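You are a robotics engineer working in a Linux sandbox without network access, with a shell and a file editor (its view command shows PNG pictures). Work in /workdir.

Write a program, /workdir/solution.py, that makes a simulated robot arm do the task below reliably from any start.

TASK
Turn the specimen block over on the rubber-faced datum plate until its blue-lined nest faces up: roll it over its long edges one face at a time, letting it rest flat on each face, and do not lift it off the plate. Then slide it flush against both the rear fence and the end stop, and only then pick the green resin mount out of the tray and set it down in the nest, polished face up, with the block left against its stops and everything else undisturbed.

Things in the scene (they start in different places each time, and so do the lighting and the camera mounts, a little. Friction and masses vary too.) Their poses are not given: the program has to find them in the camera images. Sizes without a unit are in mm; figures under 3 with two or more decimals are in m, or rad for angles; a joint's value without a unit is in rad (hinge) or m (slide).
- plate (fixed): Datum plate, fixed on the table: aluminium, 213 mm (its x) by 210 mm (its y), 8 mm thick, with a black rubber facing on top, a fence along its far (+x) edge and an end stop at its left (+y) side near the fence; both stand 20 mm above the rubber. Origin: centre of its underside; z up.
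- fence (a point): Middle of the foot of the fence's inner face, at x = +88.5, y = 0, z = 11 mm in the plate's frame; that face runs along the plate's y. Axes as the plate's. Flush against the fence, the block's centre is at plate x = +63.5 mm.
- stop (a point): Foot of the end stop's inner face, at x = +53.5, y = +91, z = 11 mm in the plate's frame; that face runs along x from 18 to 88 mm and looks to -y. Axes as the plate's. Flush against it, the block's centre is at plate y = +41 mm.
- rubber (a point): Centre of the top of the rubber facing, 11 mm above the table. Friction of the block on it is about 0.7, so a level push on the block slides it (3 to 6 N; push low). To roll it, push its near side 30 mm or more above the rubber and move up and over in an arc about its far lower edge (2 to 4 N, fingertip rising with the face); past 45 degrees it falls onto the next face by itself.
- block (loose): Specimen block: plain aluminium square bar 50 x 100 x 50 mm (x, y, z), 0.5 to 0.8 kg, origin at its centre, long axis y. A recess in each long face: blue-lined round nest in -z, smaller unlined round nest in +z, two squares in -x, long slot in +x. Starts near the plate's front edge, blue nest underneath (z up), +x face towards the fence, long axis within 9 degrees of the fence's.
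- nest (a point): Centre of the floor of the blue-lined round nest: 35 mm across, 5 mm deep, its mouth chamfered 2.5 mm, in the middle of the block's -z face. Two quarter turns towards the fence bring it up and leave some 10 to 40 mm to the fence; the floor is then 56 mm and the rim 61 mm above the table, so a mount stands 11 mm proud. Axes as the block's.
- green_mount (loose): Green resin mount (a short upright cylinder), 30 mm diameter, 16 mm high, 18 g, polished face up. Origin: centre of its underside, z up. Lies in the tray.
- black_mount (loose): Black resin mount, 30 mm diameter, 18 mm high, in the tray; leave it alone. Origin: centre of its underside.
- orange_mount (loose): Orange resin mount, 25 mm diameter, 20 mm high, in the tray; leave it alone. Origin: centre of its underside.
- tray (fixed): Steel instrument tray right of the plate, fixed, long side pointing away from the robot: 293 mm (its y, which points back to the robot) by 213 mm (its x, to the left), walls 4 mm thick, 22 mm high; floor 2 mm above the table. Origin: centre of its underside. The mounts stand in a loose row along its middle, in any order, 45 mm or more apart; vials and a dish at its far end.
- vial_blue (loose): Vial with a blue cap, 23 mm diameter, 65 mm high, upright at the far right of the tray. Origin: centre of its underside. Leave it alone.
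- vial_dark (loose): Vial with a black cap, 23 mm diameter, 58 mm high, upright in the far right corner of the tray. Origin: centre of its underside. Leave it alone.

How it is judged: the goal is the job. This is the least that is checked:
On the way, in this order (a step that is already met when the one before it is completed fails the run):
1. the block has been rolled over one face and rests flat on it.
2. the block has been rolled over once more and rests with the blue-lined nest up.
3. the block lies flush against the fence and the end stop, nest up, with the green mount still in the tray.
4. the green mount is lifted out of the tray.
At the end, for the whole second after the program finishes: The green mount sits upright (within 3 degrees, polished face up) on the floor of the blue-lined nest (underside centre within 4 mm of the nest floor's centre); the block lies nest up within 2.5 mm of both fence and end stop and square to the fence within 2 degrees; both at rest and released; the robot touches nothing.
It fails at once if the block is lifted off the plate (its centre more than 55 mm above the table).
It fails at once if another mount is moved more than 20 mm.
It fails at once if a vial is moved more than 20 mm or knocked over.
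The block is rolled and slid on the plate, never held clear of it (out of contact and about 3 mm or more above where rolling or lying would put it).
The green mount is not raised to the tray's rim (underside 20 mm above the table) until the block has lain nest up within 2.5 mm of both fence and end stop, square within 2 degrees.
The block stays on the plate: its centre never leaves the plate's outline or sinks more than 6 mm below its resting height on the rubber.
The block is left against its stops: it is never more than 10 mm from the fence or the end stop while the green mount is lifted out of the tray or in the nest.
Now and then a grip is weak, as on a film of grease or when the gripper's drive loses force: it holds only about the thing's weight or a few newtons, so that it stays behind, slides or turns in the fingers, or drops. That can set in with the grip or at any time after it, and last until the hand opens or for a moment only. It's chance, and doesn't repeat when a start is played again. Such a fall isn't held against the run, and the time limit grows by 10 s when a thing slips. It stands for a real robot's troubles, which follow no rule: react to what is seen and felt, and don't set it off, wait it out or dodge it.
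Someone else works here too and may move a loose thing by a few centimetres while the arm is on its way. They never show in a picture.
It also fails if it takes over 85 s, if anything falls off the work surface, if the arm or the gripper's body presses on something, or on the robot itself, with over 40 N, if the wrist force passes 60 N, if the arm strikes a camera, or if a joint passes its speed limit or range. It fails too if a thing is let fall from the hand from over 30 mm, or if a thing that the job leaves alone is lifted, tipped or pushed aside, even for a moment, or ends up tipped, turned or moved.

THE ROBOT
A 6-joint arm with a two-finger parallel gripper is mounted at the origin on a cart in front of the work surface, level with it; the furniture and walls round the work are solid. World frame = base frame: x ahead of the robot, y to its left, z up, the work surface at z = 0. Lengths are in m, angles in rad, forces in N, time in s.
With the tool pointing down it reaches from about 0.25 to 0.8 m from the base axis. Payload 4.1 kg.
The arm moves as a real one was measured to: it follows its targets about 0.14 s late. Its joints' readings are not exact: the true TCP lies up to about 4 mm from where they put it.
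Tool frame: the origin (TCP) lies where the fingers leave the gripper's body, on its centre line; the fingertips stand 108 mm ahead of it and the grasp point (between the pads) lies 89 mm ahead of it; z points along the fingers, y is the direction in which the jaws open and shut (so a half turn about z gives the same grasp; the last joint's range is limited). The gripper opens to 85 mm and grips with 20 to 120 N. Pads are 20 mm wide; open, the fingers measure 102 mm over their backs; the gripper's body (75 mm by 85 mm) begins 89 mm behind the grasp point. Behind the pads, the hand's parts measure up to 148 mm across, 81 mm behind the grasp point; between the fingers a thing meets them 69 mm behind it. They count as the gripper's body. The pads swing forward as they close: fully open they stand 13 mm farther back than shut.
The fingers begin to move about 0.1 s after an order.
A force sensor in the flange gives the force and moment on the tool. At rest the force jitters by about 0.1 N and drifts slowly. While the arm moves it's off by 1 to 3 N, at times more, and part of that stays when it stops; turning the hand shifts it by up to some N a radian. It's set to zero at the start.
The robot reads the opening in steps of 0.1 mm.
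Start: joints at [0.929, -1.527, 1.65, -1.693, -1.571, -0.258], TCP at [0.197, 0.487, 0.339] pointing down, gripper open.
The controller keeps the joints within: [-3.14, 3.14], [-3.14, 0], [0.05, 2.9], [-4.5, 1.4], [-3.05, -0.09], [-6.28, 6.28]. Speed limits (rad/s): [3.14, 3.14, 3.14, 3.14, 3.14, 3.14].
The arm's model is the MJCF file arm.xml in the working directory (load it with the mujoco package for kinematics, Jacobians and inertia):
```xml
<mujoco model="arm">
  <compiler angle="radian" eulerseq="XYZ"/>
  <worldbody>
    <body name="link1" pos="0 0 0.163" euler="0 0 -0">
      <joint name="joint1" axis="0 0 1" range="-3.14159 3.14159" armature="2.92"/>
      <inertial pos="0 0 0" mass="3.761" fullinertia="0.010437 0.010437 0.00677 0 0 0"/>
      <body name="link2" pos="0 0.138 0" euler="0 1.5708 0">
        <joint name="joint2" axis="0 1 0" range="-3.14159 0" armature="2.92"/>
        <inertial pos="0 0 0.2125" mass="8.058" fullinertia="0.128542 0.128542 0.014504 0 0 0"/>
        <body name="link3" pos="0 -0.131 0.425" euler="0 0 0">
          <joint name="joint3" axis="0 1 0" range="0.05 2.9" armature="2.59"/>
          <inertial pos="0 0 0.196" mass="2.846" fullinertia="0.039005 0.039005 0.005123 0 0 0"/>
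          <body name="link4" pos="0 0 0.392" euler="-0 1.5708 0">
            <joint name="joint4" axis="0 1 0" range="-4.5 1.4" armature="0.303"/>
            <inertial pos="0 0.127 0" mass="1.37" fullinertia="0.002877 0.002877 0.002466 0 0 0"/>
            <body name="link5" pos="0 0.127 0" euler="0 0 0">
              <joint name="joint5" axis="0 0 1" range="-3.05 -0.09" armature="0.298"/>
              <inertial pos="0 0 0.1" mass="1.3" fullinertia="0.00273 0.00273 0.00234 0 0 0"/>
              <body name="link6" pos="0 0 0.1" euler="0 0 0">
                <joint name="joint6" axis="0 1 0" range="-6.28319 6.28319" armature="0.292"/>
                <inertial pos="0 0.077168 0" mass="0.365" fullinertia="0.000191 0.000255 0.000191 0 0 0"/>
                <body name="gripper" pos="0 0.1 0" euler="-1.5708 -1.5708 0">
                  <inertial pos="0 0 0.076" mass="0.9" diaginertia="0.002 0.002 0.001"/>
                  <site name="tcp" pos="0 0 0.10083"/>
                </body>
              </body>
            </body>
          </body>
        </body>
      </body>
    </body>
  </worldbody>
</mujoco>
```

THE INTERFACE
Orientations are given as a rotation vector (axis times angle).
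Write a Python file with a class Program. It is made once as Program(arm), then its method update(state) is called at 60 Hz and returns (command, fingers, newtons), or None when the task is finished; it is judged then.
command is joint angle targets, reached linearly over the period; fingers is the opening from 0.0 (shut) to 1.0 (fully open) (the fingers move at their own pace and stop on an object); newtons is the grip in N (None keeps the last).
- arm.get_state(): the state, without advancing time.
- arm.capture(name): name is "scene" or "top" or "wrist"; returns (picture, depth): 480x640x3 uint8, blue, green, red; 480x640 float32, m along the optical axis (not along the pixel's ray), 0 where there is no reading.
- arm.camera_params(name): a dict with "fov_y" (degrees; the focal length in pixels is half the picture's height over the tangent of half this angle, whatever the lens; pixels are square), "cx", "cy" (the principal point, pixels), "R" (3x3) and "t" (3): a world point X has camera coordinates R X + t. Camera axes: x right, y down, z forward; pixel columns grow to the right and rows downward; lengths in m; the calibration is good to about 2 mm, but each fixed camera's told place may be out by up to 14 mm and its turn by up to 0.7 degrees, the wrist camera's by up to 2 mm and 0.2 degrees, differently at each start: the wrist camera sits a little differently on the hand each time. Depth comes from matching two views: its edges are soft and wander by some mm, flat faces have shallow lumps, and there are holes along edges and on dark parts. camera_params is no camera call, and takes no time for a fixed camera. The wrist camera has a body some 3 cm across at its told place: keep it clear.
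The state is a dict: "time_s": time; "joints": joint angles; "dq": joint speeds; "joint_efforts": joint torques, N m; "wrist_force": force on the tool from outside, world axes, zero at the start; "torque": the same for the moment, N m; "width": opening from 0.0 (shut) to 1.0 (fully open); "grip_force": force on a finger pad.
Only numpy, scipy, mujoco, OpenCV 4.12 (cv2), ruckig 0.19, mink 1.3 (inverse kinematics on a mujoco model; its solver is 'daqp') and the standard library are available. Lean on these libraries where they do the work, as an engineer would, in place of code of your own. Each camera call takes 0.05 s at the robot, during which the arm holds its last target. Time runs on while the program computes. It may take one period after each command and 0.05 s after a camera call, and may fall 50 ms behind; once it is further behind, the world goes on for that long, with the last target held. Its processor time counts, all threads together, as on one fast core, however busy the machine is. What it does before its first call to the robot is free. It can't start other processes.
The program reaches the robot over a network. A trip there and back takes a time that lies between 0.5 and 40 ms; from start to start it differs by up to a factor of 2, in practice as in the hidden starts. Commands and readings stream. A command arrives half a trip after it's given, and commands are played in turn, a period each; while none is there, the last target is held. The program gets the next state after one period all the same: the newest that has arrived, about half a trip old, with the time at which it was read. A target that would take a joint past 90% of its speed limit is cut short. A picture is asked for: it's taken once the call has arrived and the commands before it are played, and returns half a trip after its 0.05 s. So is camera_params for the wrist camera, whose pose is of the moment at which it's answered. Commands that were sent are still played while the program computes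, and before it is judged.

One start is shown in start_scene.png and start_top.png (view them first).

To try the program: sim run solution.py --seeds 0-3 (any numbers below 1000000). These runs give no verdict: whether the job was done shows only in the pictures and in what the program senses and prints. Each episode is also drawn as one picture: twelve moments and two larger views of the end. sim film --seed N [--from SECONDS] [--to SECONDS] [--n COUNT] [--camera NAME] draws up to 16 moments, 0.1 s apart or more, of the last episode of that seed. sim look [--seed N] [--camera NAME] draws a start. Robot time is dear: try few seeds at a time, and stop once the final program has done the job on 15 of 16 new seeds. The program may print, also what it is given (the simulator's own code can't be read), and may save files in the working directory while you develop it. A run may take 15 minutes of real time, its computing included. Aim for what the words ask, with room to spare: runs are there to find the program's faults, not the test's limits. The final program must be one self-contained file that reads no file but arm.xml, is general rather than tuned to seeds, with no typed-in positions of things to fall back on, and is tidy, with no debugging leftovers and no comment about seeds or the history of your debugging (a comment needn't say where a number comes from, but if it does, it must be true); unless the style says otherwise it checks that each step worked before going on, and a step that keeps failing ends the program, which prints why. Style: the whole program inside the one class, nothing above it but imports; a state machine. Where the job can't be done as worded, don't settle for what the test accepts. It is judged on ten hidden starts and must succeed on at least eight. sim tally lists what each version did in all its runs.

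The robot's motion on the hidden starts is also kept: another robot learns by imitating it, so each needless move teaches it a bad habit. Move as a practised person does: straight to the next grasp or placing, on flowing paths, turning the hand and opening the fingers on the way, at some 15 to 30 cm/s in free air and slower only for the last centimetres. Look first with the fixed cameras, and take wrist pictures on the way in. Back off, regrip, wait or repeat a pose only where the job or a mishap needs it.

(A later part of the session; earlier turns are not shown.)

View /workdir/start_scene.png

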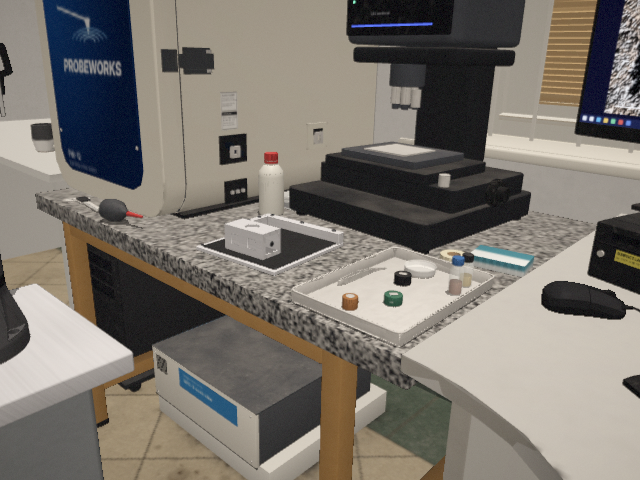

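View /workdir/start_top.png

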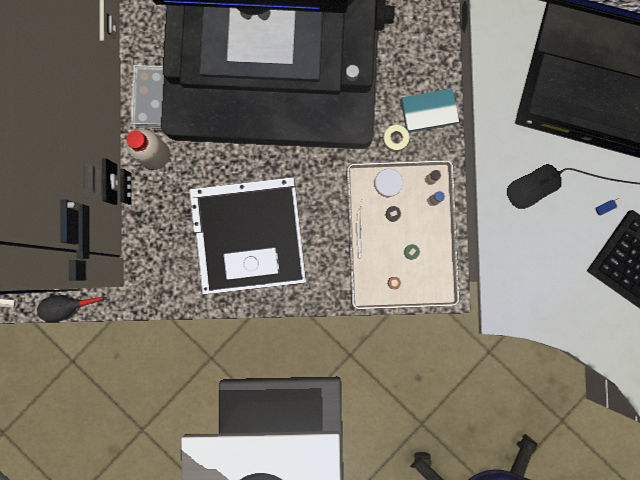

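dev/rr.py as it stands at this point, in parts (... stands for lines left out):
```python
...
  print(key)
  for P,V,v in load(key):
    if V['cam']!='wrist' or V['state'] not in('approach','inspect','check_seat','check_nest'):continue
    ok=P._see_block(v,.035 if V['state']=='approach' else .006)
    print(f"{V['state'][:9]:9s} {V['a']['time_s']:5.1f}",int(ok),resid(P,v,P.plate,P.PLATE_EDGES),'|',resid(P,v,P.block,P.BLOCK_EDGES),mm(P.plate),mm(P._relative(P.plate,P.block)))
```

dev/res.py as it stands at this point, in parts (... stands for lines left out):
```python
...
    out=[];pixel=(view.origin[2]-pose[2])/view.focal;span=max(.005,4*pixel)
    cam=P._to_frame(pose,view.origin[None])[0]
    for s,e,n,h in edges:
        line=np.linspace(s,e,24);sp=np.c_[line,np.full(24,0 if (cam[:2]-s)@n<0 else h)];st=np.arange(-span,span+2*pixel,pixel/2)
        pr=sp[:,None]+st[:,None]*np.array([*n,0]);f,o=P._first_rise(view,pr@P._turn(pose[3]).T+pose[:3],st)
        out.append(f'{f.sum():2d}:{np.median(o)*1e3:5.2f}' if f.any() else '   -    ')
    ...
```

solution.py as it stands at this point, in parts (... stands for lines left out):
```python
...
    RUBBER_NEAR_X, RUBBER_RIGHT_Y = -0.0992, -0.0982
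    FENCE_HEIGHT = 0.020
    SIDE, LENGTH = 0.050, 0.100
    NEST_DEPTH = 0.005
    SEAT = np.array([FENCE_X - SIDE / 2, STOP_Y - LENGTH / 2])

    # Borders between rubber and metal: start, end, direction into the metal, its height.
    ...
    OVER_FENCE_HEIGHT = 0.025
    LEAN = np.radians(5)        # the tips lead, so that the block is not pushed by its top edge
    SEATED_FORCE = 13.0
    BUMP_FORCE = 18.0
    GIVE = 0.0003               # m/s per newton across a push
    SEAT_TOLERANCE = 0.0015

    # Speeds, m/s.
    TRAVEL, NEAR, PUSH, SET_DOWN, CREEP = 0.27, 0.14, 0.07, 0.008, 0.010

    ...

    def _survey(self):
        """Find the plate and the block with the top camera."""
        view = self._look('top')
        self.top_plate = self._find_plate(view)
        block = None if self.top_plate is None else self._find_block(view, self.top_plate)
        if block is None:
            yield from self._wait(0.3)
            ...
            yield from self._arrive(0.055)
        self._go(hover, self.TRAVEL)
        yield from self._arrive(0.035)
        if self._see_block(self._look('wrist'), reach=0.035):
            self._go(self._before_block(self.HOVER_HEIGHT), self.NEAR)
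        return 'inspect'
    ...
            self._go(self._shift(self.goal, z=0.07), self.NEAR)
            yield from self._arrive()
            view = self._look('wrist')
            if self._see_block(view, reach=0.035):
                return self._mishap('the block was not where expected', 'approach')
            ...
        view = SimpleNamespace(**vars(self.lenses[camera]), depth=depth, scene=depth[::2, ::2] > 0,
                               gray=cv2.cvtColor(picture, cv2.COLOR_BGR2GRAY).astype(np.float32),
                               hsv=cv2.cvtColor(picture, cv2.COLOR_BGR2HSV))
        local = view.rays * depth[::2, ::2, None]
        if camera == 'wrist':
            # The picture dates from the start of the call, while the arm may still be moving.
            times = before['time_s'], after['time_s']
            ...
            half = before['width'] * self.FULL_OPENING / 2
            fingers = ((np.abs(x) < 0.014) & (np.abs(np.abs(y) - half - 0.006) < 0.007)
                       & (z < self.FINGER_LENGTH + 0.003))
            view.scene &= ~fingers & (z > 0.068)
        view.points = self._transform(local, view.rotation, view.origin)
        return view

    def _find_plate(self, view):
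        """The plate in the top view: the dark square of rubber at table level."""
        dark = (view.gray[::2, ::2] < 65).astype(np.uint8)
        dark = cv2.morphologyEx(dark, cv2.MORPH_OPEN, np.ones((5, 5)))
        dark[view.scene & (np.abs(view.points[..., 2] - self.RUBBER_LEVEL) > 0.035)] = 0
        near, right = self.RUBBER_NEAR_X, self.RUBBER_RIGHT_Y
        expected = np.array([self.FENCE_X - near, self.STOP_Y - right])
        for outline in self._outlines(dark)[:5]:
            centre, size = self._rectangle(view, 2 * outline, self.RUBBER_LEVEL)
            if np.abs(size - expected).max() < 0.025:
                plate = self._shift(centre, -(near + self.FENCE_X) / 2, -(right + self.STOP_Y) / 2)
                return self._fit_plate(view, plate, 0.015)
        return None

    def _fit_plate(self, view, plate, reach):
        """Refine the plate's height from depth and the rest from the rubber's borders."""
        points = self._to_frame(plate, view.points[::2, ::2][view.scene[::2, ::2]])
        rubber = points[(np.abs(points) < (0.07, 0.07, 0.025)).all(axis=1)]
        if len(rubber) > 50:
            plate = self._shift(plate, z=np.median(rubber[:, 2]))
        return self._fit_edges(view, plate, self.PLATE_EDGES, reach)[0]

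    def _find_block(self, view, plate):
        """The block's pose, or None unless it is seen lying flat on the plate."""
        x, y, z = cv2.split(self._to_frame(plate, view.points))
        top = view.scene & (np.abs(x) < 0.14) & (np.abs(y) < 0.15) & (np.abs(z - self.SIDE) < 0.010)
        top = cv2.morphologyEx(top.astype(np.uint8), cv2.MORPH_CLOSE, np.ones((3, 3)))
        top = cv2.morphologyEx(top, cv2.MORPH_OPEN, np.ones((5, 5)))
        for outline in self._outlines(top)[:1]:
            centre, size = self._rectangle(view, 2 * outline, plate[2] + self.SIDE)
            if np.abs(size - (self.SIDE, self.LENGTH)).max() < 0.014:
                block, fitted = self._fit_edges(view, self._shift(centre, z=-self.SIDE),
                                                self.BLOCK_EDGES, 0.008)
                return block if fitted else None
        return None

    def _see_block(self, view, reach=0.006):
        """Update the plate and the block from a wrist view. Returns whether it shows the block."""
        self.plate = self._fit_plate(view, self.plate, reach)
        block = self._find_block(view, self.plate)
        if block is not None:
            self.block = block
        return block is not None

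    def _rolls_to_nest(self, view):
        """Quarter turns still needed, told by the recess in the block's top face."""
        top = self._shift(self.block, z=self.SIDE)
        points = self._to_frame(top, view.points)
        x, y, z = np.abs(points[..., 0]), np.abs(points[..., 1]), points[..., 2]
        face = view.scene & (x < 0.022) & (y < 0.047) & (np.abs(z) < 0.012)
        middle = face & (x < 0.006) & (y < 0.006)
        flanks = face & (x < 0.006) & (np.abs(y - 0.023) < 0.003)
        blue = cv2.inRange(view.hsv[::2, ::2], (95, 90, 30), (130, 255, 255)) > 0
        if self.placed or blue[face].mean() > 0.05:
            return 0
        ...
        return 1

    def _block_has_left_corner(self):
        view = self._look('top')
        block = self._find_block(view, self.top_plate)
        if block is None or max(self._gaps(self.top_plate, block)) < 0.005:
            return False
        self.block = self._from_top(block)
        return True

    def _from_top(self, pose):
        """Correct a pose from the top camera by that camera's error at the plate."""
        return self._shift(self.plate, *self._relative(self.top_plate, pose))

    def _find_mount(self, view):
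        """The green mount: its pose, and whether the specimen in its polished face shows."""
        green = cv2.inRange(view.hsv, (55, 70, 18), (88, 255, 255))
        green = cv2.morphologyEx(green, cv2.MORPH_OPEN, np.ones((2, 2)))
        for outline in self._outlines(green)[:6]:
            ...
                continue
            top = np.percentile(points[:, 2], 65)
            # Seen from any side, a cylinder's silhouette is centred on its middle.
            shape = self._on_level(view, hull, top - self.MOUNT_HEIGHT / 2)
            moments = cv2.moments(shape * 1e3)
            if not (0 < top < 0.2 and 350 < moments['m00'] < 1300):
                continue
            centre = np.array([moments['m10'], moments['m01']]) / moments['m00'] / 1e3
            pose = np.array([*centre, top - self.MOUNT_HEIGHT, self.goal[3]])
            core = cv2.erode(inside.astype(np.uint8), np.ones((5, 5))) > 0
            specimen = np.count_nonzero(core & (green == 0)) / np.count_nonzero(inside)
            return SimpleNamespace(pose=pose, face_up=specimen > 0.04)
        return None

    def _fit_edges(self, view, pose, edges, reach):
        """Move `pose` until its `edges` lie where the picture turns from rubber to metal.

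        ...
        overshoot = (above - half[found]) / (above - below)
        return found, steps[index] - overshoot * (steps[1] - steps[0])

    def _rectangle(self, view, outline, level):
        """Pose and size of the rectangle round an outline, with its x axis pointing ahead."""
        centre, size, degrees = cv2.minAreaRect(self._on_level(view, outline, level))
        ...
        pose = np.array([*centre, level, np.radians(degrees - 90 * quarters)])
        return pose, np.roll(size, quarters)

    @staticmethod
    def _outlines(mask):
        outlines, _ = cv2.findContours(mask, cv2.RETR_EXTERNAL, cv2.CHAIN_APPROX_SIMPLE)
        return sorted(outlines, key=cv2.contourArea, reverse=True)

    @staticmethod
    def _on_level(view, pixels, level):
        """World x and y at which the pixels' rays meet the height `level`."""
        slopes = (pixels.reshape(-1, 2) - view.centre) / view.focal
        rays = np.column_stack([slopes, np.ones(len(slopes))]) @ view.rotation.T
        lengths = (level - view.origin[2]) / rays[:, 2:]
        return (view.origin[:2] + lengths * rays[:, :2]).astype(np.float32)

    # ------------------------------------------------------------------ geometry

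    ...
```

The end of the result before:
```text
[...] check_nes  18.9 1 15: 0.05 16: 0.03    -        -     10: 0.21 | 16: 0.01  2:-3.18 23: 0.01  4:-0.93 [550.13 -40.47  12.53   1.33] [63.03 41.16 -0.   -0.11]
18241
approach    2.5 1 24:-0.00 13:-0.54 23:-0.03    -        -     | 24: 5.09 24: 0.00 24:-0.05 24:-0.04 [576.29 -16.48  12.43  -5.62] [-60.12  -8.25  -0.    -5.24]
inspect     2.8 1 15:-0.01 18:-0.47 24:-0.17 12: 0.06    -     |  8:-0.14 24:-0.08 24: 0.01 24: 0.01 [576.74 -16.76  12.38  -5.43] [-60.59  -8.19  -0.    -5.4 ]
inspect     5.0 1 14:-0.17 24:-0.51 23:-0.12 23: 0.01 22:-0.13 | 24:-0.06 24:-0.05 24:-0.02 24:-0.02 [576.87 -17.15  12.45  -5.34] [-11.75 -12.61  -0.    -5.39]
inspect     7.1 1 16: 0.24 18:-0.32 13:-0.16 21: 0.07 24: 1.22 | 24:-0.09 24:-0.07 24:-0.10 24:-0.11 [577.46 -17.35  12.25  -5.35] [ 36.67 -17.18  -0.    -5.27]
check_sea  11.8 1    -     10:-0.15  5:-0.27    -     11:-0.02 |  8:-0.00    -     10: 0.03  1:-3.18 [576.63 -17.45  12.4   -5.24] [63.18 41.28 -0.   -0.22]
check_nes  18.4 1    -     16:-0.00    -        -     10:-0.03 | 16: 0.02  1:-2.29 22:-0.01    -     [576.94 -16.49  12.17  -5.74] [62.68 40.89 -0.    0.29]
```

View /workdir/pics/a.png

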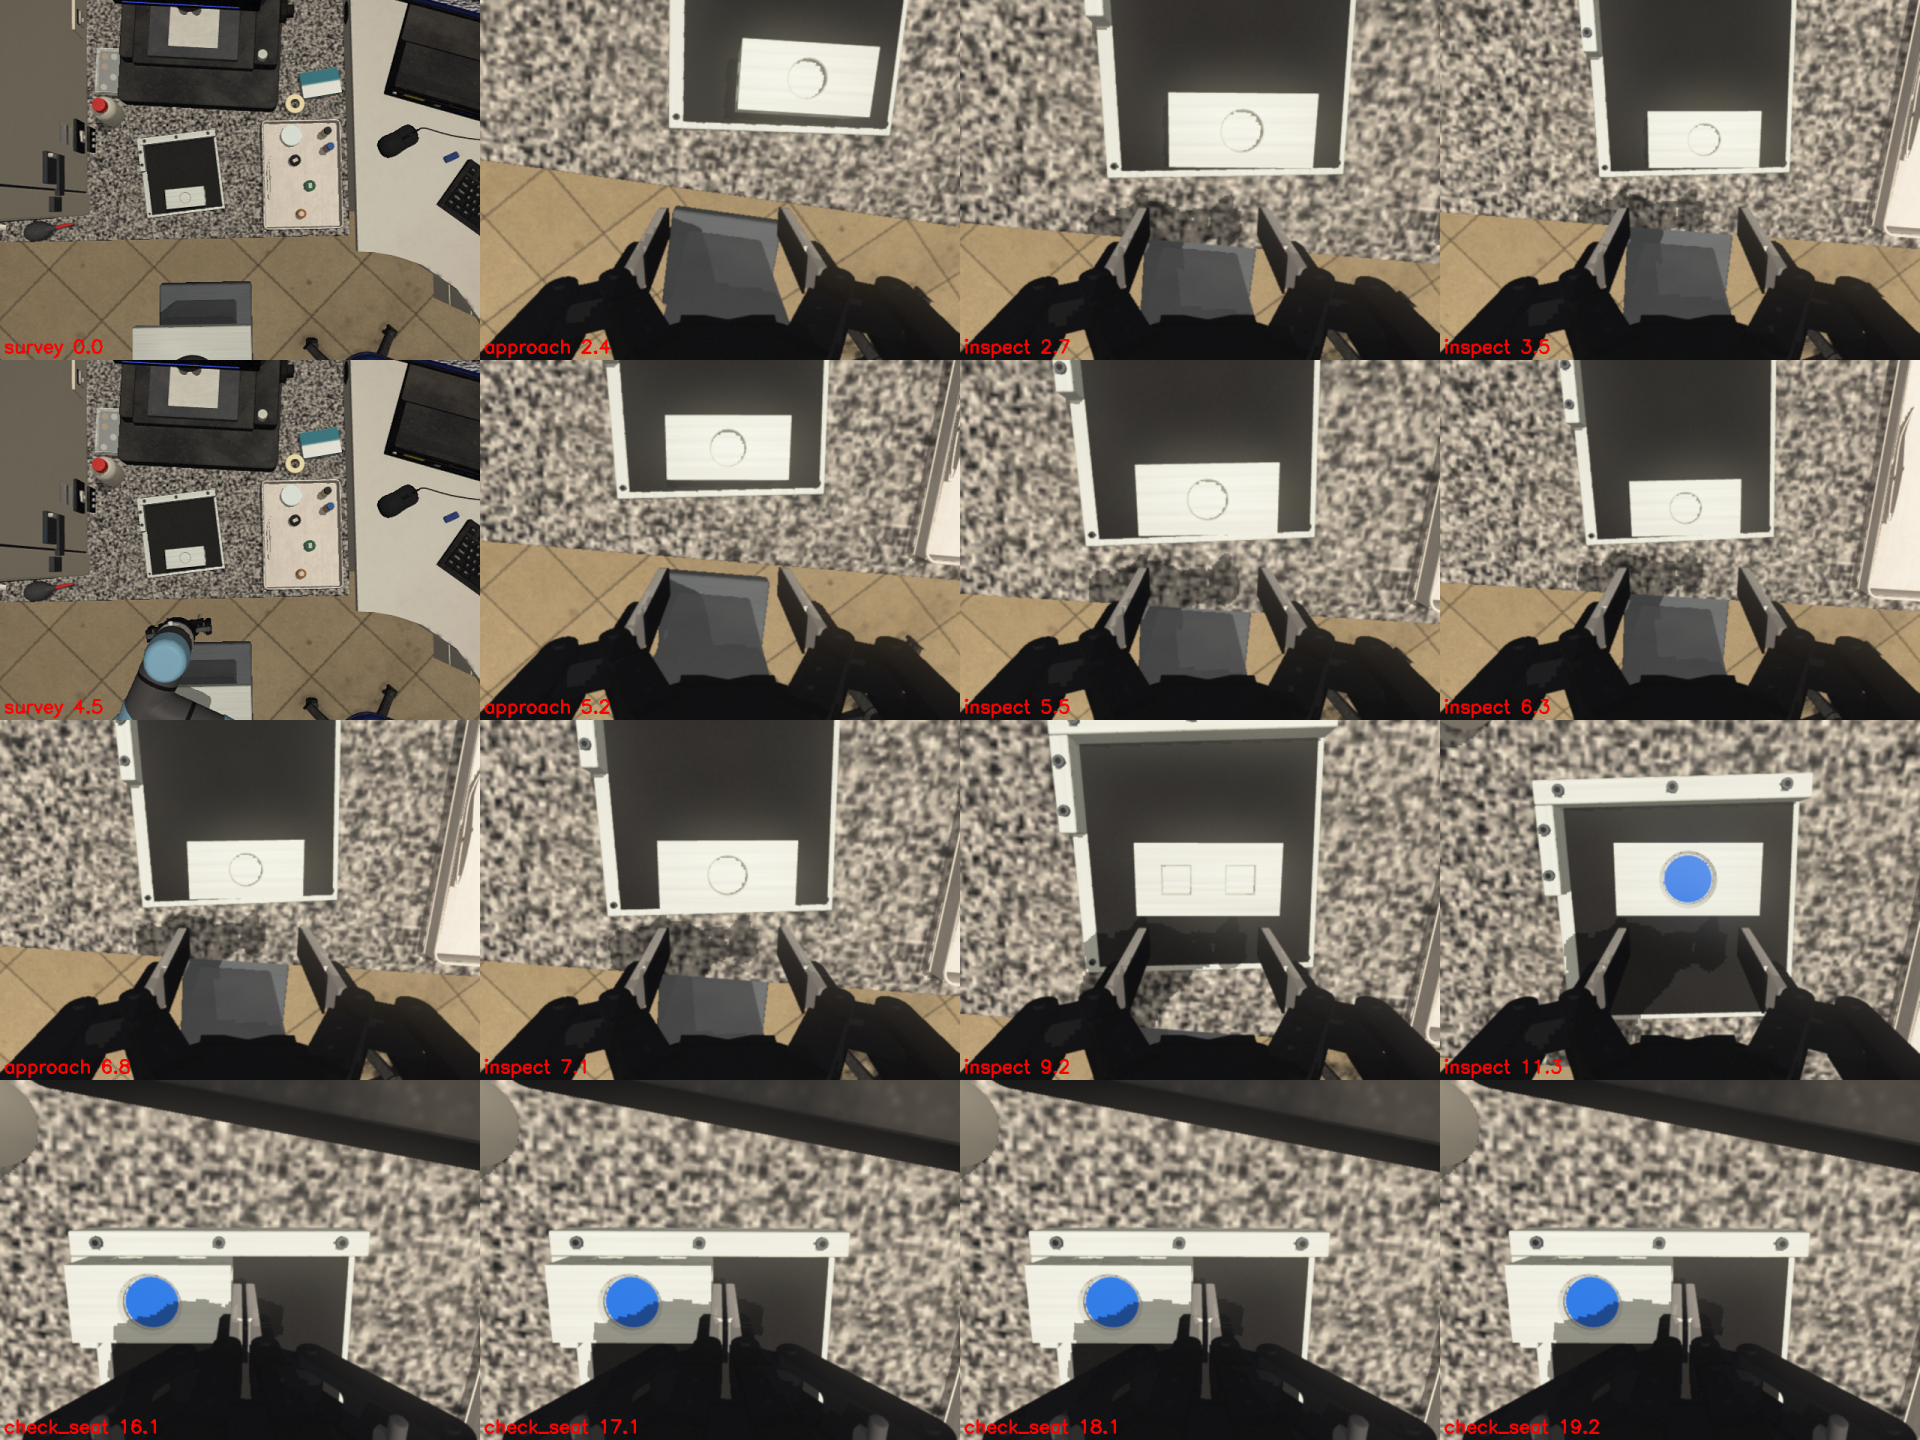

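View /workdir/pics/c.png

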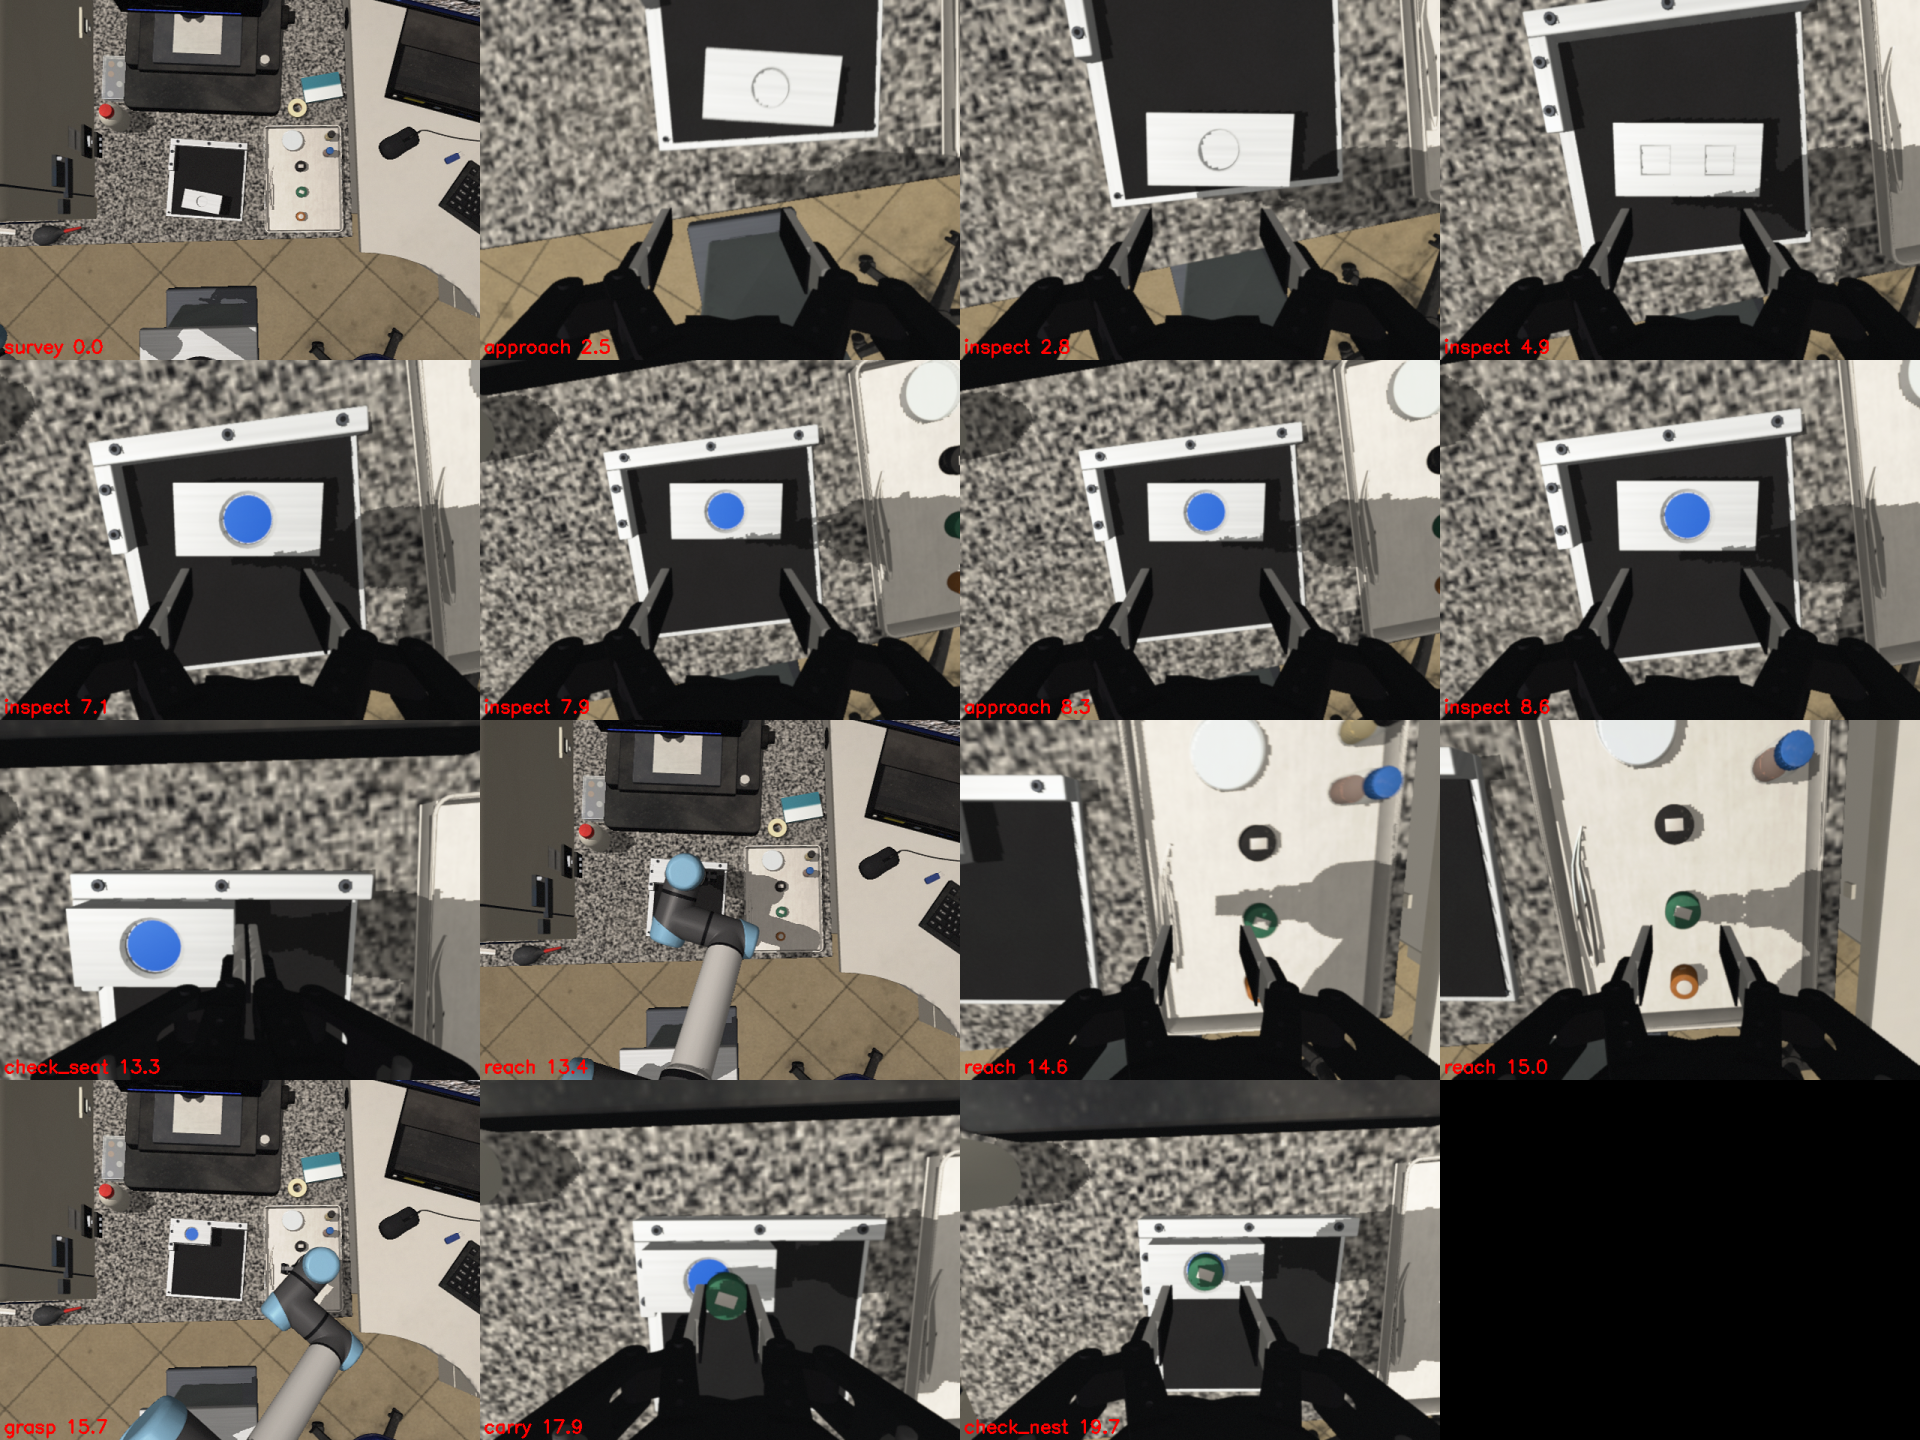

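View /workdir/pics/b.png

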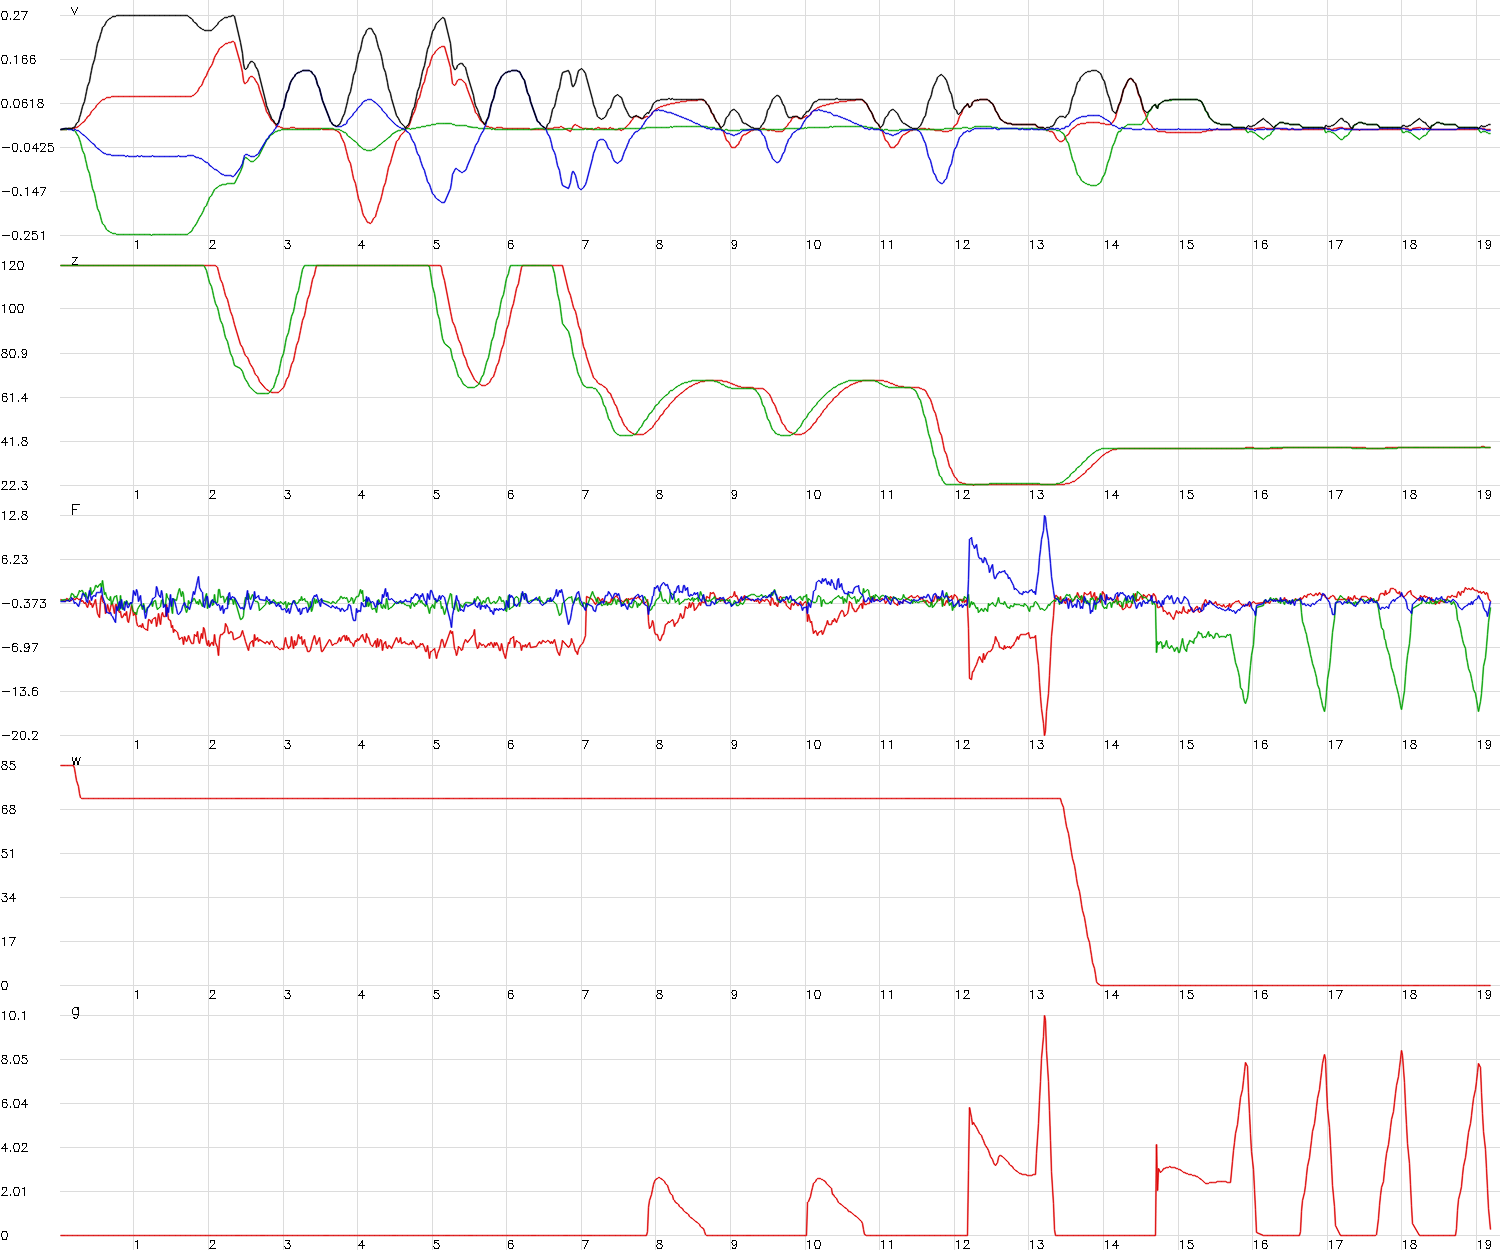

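```bash
cd /workdir; python - <<'E'
s=open('solution.py').read()
def rep(a,b):
    global s
    assert s.count(a)==1,(a,s.count(a)); s=s.replace(a,b)
def sect(a,b,new):
    global s
    i=s.index(a);j=s.index(b,i);s=s[:i]+new+s[j:]
rep("    NEST_DEPTH = 0.005\n","    NEST_RADIUS, NEST_DEPTH = 0.0175, 0.005\n")
rep("BUMP_FORCE = 18.0","BUMP_FORCE = 21.0")
rep("GIVE = 0.0003","GIVE = 0.0004")
rep("    # Speeds, m/s.","    # Colour ranges, OpenCV HSV.\n    GREEN = (55, 60, 15), (90, 255, 255)\n    BLUE = (98, 70, 25), (130, 255, 255)\n\n    # Speeds, m/s.")
rep("""        local = view.rays * depth[::2, ::2, None]
""","""        view.hidden = np.zeros(view.scene.shape, np.uint8)
        local = view.rays * depth[::2, ::2, None]
""")
rep("""        those that have a depth and are not on the hand.\"\"\"""","""        those that have a depth and are not `hidden` by the hand.\"\"\"""")
rep("""            view.scene &= ~fingers & (z > 0.068)
""","""            hand = (view.scene & (fingers | (z < 0.068))).astype(np.uint8)
            hand = cv2.morphologyEx(hand, cv2.MORPH_OPEN, np.ones((2, 2)))
            view.hidden = cv2.dilate(hand, np.ones((5, 5)))
            view.scene &= view.hidden == 0
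""")
sect("        dark = (view.gray[::2, ::2] < 65)","    def _see_block",'''        near, right = self.RUBBER_NEAR_X, self.RUBBER_RIGHT_Y
        expected = np.array([self.FENCE_X - near, self.STOP_Y - right])
        off_level = view.scene & (np.abs(view.points[..., 2] - self.RUBBER_LEVEL) > 0.035)
        for threshold in (65, 90, 45, 115):
            dark = ((view.gray[::2, ::2] < threshold) & ~off_level).astype(np.uint8)
            dark = cv2.morphologyEx(dark, cv2.MORPH_OPEN, np.ones((4, 4)))
            for outline in self._outlines(dark)[:5]:
                centre, size = self._rectangle(view, 2 * outline, self.RUBBER_LEVEL)
                if np.abs(size - expected).max() < 0.025:
                    plate = self._shift(centre, *-(expected / 2 + (near, right)))
                    return self._fit_plate(view, plate, 0.015)
        return None

    def _fit_plate(self, view, plate, reach, yaw_trust=0.0):
        """Refine the plate's height from depth and the rest from the rubber's borders."""
        points = self._to_frame(plate, view.points[::2, ::2][view.scene[::2, ::2]])
        rubber = points[(np.abs(points) < (0.07, 0.07, 0.025)).all(axis=1)]
        if len(rubber) > 50:
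            plate = self._shift(plate, z=np.median(rubber[rubber[:, 2] <= np.percentile(rubber[:, 2], 80), 2]))
        return self._fit_edges(view, plate, self.PLATE_EDGES, reach, yaw_trust)

    def _find_block(self, view, plate):
        """The block's pose, or None unless it is seen lying flat on the plate."""
        x, y, z = cv2.split(self._to_frame(plate, view.points))
        top = view.scene & (np.abs(x) < 0.14) & (np.abs(y) < 0.15) & (np.abs(z - self.SIDE) < 0.010)
        top = cv2.morphologyEx(top.astype(np.uint8), cv2.MORPH_CLOSE, np.ones((3, 3)))
        top = cv2.morphologyEx(top, cv2.MORPH_OPEN, np.ones((5, 5)))
        for outline in self._outlines(top)[:1]:
            centre, size = self._rectangle(view, 2 * outline, plate[2] + self.SIDE)
            if np.abs(size - (self.SIDE, self.LENGTH)).max() < 0.014:
                block = self._shift(centre, z=-self.SIDE)
                block = self._fit_edges(view, block, self.BLOCK_EDGES, 0.006)
                nest = self._find_nest(view, plate)
                return block if nest is None else np.array([*nest, *block[2:]])
        return None

    def _find_nest(self, view, plate):
        """World x and y of the blue lining, if the whole disc shows on the plate."""
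        level = plate[2] + self.SIDE - self.NEST_DEPTH
        for outline in self._outlines(cv2.inRange(view.hsv, *self.BLUE))[:8]:
            shape = self._on_level(view, outline, level)
            centre, area = self._centroid(shape)
            if (0.8 < area / (np.pi * self.NEST_RADIUS ** 2) < 1.25
                    and np.linalg.norm(centre - plate[:2]) < 0.12):
                return centre
        return None

''')
rep("np.median(rubber[rubber[:, 2] <= np.percentile(rubber[:, 2], 80), 2])","np.median(rubber[:, 2])")
sect("    def _see_block","        block = self._find_block(view, self.plate)",'''    def _see_block(self, view, afresh=False):
        """Update the plate and the block from a wrist view. Returns whether it shows the block."""
        reach, yaw_trust = (0.035, 0.0) if afresh else (0.005, 60.0)
        self.plate = self._fit_plate(view, self.plate, reach, yaw_trust)
''')
s=s.replace("reach=0.035","afresh=True")
rep("(95, 90, 30), (130, 255, 255)) > 0","*self.BLUE) > 0")
rep("(55, 70, 18), (88, 255, 255))","*self.GREEN)")
sect("        view = self._look('top')\n        block = self._find_block(view, self.top_plate)\n        if block is None or max","    def _from_top",'''        nest = self._find_nest(self._look('top'), self.top_plate)
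        if nest is None:
            return False
        block = self._from_top(np.array([*nest, *self.top_plate[2:]]))
        if np.linalg.norm((block - self.block)[:2]) < 0.006:
            return False
        self.block = block
        return True

''')
sect("            shape = self._on_level(view, hull","            pose = np.array([*centre, top","""            centre, area = self._centroid(self._on_level(view, hull, top - self.MOUNT_HEIGHT / 2))
            if not (-0.02 < top < 0.2 and 0.5 < area / (np.pi * self.MOUNT_RADIUS ** 2) < 1.9):
                continue
""")
sect("    def _fit_edges","    def _rectangle",'''    def _fit_edges(self, view, pose, edges, reach, yaw_trust=0.0):
        """Move `pose` until its `edges` lie where the picture turns from rubber to metal."""
        pixel = (view.origin[2] - pose[2]) / view.focal
        camera = self._to_frame(pose, view.origin[None])[0]
        spots, normals = [], []
        for start, end, normal, height in edges:
            # A wall that faces the camera may look as dark as rubber or as bright as its top.
            wall_shown = (start - camera[:2]) @ normal * height / camera[2]
            if wall_shown < 1.5 * pixel:
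                spots.append(np.linspace((*start, height), (*end, height), 24))
                normals.append(np.tile([*normal, 0.0], (24, 1)))
        spots, normals = np.vstack(spots), np.vstack(normals)

        lever = 0.05
        prior = np.diag([0.1, 0.1, 0.1 + yaw_trust])
        for span in (max(reach, 4 * pixel), 4 * pixel):
            steps = np.arange(-span, span + 2 * pixel, pixel / 2)
            probes = spots[:, None] + steps[:, None] * normals[:, None]
            found, offsets = self._first_rise(view, probes @ self._turn(pose[3]).T + pose[:3], steps)
            (x, y, _), (nx, ny, _) = spots[found].T, normals[found].T
            jacobian = np.column_stack([nx, ny, (x * ny - y * nx) / lever])
            change = np.zeros(3)
            for scale in np.geomspace(span, 1.5 * pixel, 8):
                weighted = jacobian.T / (1 + ((offsets - jacobian @ change) / scale) ** 2) ** 2
                change = np.linalg.solve(weighted @ jacobian + prior, weighted @ offsets)
            pose = self._shift(pose, change[0], change[1], yaw=change[2] / lever)
        return pose

    def _first_rise(self, view, probes, steps):
        """Which rows of world points start on rubber and run onto metal, and at what step."""
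        seen = (probes - view.origin) @ view.rotation
        pixels = (seen[..., :2] / seen[..., 2:] * view.focal + view.centre).astype(np.float32)
        gray = cv2.remap(view.gray, pixels, None, cv2.INTER_LINEAR)
        hidden = cv2.remap(view.hidden, pixels / 2, None, cv2.INTER_NEAREST, borderValue=1)
        rows = np.arange(len(gray))
        dark = gray[:, 0]
        risen = gray > dark[:, None] + 35
        bright = gray[rows, np.minimum(risen.argmax(axis=1) + 4, len(steps) - 1)]
        half = (dark + bright) / 2
        index = (gray > half[:, None]).argmax(axis=1)
        clear = np.cumsum(hidden, axis=1)[rows, index] == 0
        found = clear & (dark < 115) & (bright > 1.3 * dark + 25) & (index > 0)
        rows, index = rows[found], index[found]
        below, above = gray[rows, index - 1], gray[rows, index]
        overshoot = (above - half[found]) / (above - below)
        return found, steps[index] - overshoot * (steps[1] - steps[0])

''')
rep("""    @staticmethod
    def _outlines""",'''    @staticmethod
    def _centroid(shape):
        """Centre and area of a polygon."""
        moments = cv2.moments(shape * 1e3)
        area = max(moments['m00'], 1e-9)
        return np.array([moments['m10'], moments['m01']]) / area / 1e3, area / 1e6

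    @staticmethod
    def _outlines''')
open('solution.py','w').write(s)
E
sed -i "s/P._see_block(v,.035 if V\['state'\]=='approach' else .006)/P._see_block(v,V['state']=='approach')/" dev/rr.py
sed -i "s/np.full(24,0 if (cam\[:2\]-s)@n<0 else h)/np.full(24,h)/" dev/res.py
cat >> dev/rr.py <<'E'
  for P,V,v in load(key):
    if V['cam']=='top' and V['state']=='survey':
        tp=P._find_plate(v);print('top',mm(tp),mm(P._relative(tp,P._find_block(v,tp))))
    if V['cam']=='top' and V['state']=='grasp':
        print('top nest',mm(P._relative(tp,np.r_[P._find_nest(v,tp),tp[2:]])))
E
python dev/rr.py 18063 18245 18264 18242 18241
```

```text
18063
approach    2.5 1 24:-0.02 19:-0.13 24:-0.09    -        -     | 24:-0.25 24:-0.24 24:-0.20 24:-0.20 [565.54 -37.14  13.74  -6.55] [-56.71  12.81  -0.     3.66]
inspect     2.8 1 20: 0.00 22:-0.16 24:-0.12  1:-4.61    -     | 20:-0.14 24:-0.15 24:-0.16 24:-0.15 [565.66 -37.37  13.83  -6.53] [-56.82  12.87  -0.     3.66]
inspect     5.0 1 13:-0.04 24:-0.18 23:-0.14 24: 0.36 24:-0.03 | 24:-0.17 24:-0.15 24:-0.20 24:-0.21 [565.97 -37.55  13.81  -6.49] [-7.94 15.98 -0.    3.63]
inspect     7.1 1 17:-0.04 17:-0.08 10:-0.09 14:-0.00 23:-2.18 | 24:-0.18 24:-0.23 24:-0.26 24:-0.33 [566.05 -37.7   13.61  -6.52] [40.95 19.04 -0.    3.66]
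check_sea  11.5 1    -     10:-0.09  5:-0.15    -     11:-0.06 | 10:-0.11    -      3:-0.71 11:-1.52 [565.75 -38.11  13.83  -6.5 ] [63.11 41.49 -0.   -0.07]
check_nes  17.7 1 14:-0.07 17:-0.02    -        -     10:-0.30 | 15: 0.01    -     24:-0.16  4:-0.57 [566.34 -37.42  13.45  -6.59] [62.34 40.37 -0.   -0.28]
top [570.91 -36.81  17.05  -7.19] [-56.06  12.86  -0.     3.64]
top nest [63.79 41.03  0.    0.  ]
18245
approach    2.4 1 24:-0.06 15: 0.06 23: 0.01    -        -     | 24:-0.67 24:-0.01 24:-0.00 24:-1.62 [561.38  22.55  13.73   6.25] [-65.24  -6.81  -0.    -1.46]
inspect     2.7 1  8:-0.03 18:-0.09 24:-0.07  1: 0.16    -     |    -     24:-0.02 24:-0.07 24:-0.04 [561.81  22.22  13.66   6.24] [-65.61  -6.56  -0.    -1.43]
inspect     3.5 1  8: 0.08 22:-0.08 24:-0.10  1:-0.03    -     |    -     24: 0.01 24:-0.13 24:-0.09 [561.85  22.31  13.8    6.3 ] [-65.64  -6.58  -0.    -1.53]
approach    5.2 1 24:-0.04 16:-0.13 24:-0.08    -        -     | 24:-0.21 24:-0.21 24:-0.11 24:-0.12 [561.39  22.19  13.71   6.3 ] [-65.49  -6.53  -0.    -1.49]
inspect     5.5 1  7:-0.02 19:-0.14 24:-0.11    -        -     |    -     24:-0.01 24:-0.08 24:-0.08 [561.12  22.15  14.38   6.35] [-65.66  -6.46  -0.    -1.53]
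inspect     6.3 1  9: 0.09 23:-0.14 24:-0.11 18: 0.17    -     |    -     24: 0.01 24:-0.13 24:-0.12 [561.85  22.25  13.75   6.34] [-65.6   -6.52  -0.    -1.53]
approach    6.8 1  9:-0.01 23:-0.13 24:-0.16  1:-0.50    -     |  1:-3.92 24:-0.02 24:-0.09 24:-0.10 [561.81  22.22  13.65   6.28] [-65.59  -6.55  -0.    -1.48]
inspect     7.1 1  7:-0.06 21:-0.11 24:-0.09    -        -     |  4:-3.11 24:-0.01 24:-0.08 24:-0.09 [561.9   22.17  13.61   6.33] [-65.73  -6.5   -0.    -1.55]
inspect     9.2 1 13:-0.02 24:-0.15 24:-0.13    -     24: 0.01 | 24:-0.13 24:-0.11 24:-0.09 24:-0.09 [562.3   22.05  13.76   6.36] [-17.1   -7.76  -0.    -1.58]
inspect    11.3 1 17:-0.02 18:-0.06 14:-0.08    -      7:-2.86 | 24:-0.14 24:-0.16 24:-0.15 24:-0.23 [562.57  21.98  13.59   6.34] [31.63 -9.14 -0.   -1.56]
check_sea  16.1 1    -     10:-0.08  5:-0.11    -     11: 0.01 | 10: 0.46  1:-1.96  6:-2.79    -     [562.12  21.7   13.7    6.41] [63.34 41.46 -0.    4.35]
check_sea  17.1 1    -     10: 0.03  5:-0.00    -     11:-0.11 |  9:-0.05    -      3:-1.33  1:-1.76 [561.97  21.74  13.64   6.58] [63.56 41.37 -0.   -0.49]
check_sea  18.1 1    -     10:-0.03  5:-0.08    -     12:-0.11 | 10: 0.06    -      4:-1.54    -     [562.04  21.64  13.75   6.54] [63.52 41.39 -0.    0.27]
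check_sea  19.2 1    -     10: 0.02  5:-0.02    -     12:-0.10 | 10:-0.04    -      3:-1.36    -     [562.    21.61  13.74   6.59] [63.58 41.33 -0.   -0.41]
top [550.24  37.75   7.5    6.13] [-65.11  -6.88  -0.    -1.27]
top [550.33  37.87   6.46   6.13] [-65.18  -6.84  -0.    -1.27]
18264
approach    2.5 1 24: 0.00 15: 0.07 24: 0.06    -        -     | 24:-0.73 24:-0.72 24:-0.42 24:-0.44 [555.08 -36.26  12.05  -5.83] [-60.94   5.86  -0.    -7.05]
inspect     2.8 1 13:-0.02 19: 0.04 24: 0.05 14: 0.96    -     | 15:-0.38 24:-0.20 24:-0.40 24:-0.40 [554.32 -35.91  12.09  -5.79] [-60.6    5.85  -0.    -6.94]
inspect     4.9 1 16:-0.05 24: 0.19 21: 0.22 24: 1.22 24: 0.62 | 24:-0.31 24:-0.24 24:-0.46 24:-0.44 [554.2  -35.56  12.06  -5.7 ] [-11.95  -0.19  -0.    -7.13]
inspect     7.1 1 16:-0.02 20: 0.20  9: 0.47 24: 1.42 24:-1.31 | 24:-0.29 24:-0.36 24:-0.60 24:-0.55 [554.06 -35.64  11.69  -5.6 ] [36.73 -6.23 -0.   -7.18]
inspect     7.9 1 19:-0.03 20: 0.23 10: 0.44 24: 1.22 24: 0.25 | 24:-0.26 24:-0.35 24:-0.69 24:-0.57 [553.95 -35.72  11.57  -5.56] [36.83 -6.21 -0.   -7.19]
approach    8.3 1 18: 0.01 21:-0.01 10: 0.08 24: 1.23 24:-0.30 | 24:-0.22 24:-0.26 24:-0.50 24:-0.46 [554.33 -35.65  11.46  -5.83] [36.51 -6.16 -0.   -6.94]
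inspect     8.6 1 17: 0.02 20: 0.08 11: 0.13 24: 1.07 24:-0.71 | 24:-0.32 24:-0.28 24:-0.48 24:-0.44 [554.34 -35.55  11.62  -5.61] [36.47 -6.33 -0.   -7.22]
check_sea  13.3 1    -     10: 0.13  5: 0.26    -     24:-0.09 | 11:-0.16 18:-0.30  2:-1.22 15:-0.27 [554.25 -35.96  12.03  -5.61] [62.81 42.22 -0.    0.1 ]
check_nes  19.7 1 14: 0.13 17:-0.02  1: 0.38    -     23: 0.07 | 14: 0.00 24:-0.68 24:-0.08  4:-0.95 [554.06 -35.82  11.62  -5.81] [62.47 41.74 -0.    0.03]
top [563.32 -31.53  18.95  -5.72] [-60.54   5.34  -0.    -7.15]
top nest [64.02 41.97  0.    0.  ]
18242
approach    2.6 1 17: 0.01 13: 0.46 24: 0.20    -        -     | 14:-1.42 24: 0.00 24:-0.49 24:-0.49 [549.74 -39.94  12.84   1.21] [-68.94  -6.4   -0.    -5.53]
inspect     3.0 1  8:-0.03 18: 0.40 24: 0.22  7: 0.82    -     | 15:-0.44 24:-0.15 21:-0.51 24:-0.37 [549.83 -40.07  12.91   1.16] [-69.4   -6.22  -0.    -5.53]
inspect     5.1 1 14: 0.01 24: 0.23 24: 0.24 24: 0.93 15: 0.94 | 24:-0.30 24:-0.24 24:-0.47 24:-0.47 [549.97 -40.28  13.03   1.16] [-20.67 -10.87  -0.    -5.49]
inspect     7.2 1 17: 0.00 19: 0.23 14: 0.41 24: 0.91 24:-2.31 | 24:-0.35 24:-0.27 24:-0.55 24:-0.56 [549.82 -40.34  12.92   1.23] [ 28.15 -15.58  -0.    -5.61]
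check_sea  12.2 1    -     10: 0.14  5: 0.42    -     24: 0.25 | 10:-0.21 20:-0.33  4:-1.50  6:-0.60 [550.56 -40.44  13.16   1.2 ] [62.54 41.97 -0.    0.1 ]
check_nes  18.9 1 14: 0.33 16:-0.01    -        -     13: 0.33 | 15: 0.01  4:-0.53 24:-0.13  6:-0.82 [550.16 -40.41  12.52   1.12] [62.84 41.49 -0.    0.04]
top [547.1  -51.89  17.98   1.23] [-69.19  -5.84  -0.    -5.62]
top nest [63.55 41.43  0.    0.  ]
18241
approach    2.5 1 24:-0.02 13:-0.43 23:-0.19    -        -     | 22:-0.46 24:-0.00 24:-0.04 24:-0.04 [576.31 -16.36  12.43  -5.63] [-60.13  -8.38  -0.    -5.23]
inspect     2.8 1 16:-0.01 18:-0.44 24:-0.23  9: 0.09    -     | 10:-0.14 24:-0.11 24: 0.01 24: 0.01 [576.67 -16.79  12.38  -5.58] [-60.5   -8.31  -0.    -5.26]
inspect     5.0 1 13: 0.00 24:-0.41 22:-0.29 24:-0.19 24:-0.56 | 24:-0.07 24:-0.04 24:-0.02 24:-0.02 [577.12 -17.05  12.45  -5.42] [-11.95 -12.75  -0.    -5.3 ]
inspect     7.1 1 15: 0.01 17:-0.28 12:-0.21 24:-0.15 24:-1.44 | 24:-0.04 24:-0.12 24:-0.08 24:-0.13 [577.25 -17.3   12.25  -5.38] [ 36.83 -17.2   -0.    -5.23]
check_sea  11.8 1    -      9:-0.10  4:-0.40    -     24:-0.11 |  7: 0.18 13:-0.11  3:-0.97  5:-3.51 [576.85 -17.34  12.35  -5.41] [62.76 41.24 -0.    0.49]
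check_nes  18.4 1  4:-0.70 16:-0.06    -        -     22:-0.29 | 15: 0.02 15:-0.04 24:-0.06  1:-0.06 [577.08 -16.56  12.16  -5.51] [62.69 40.75 -0.    0.06]
top [563.58 -12.3    2.45  -6.28] [-59.7   -8.76  -0.    -5.29]
top nest [63.39 41.28  0.    0.  ]
```

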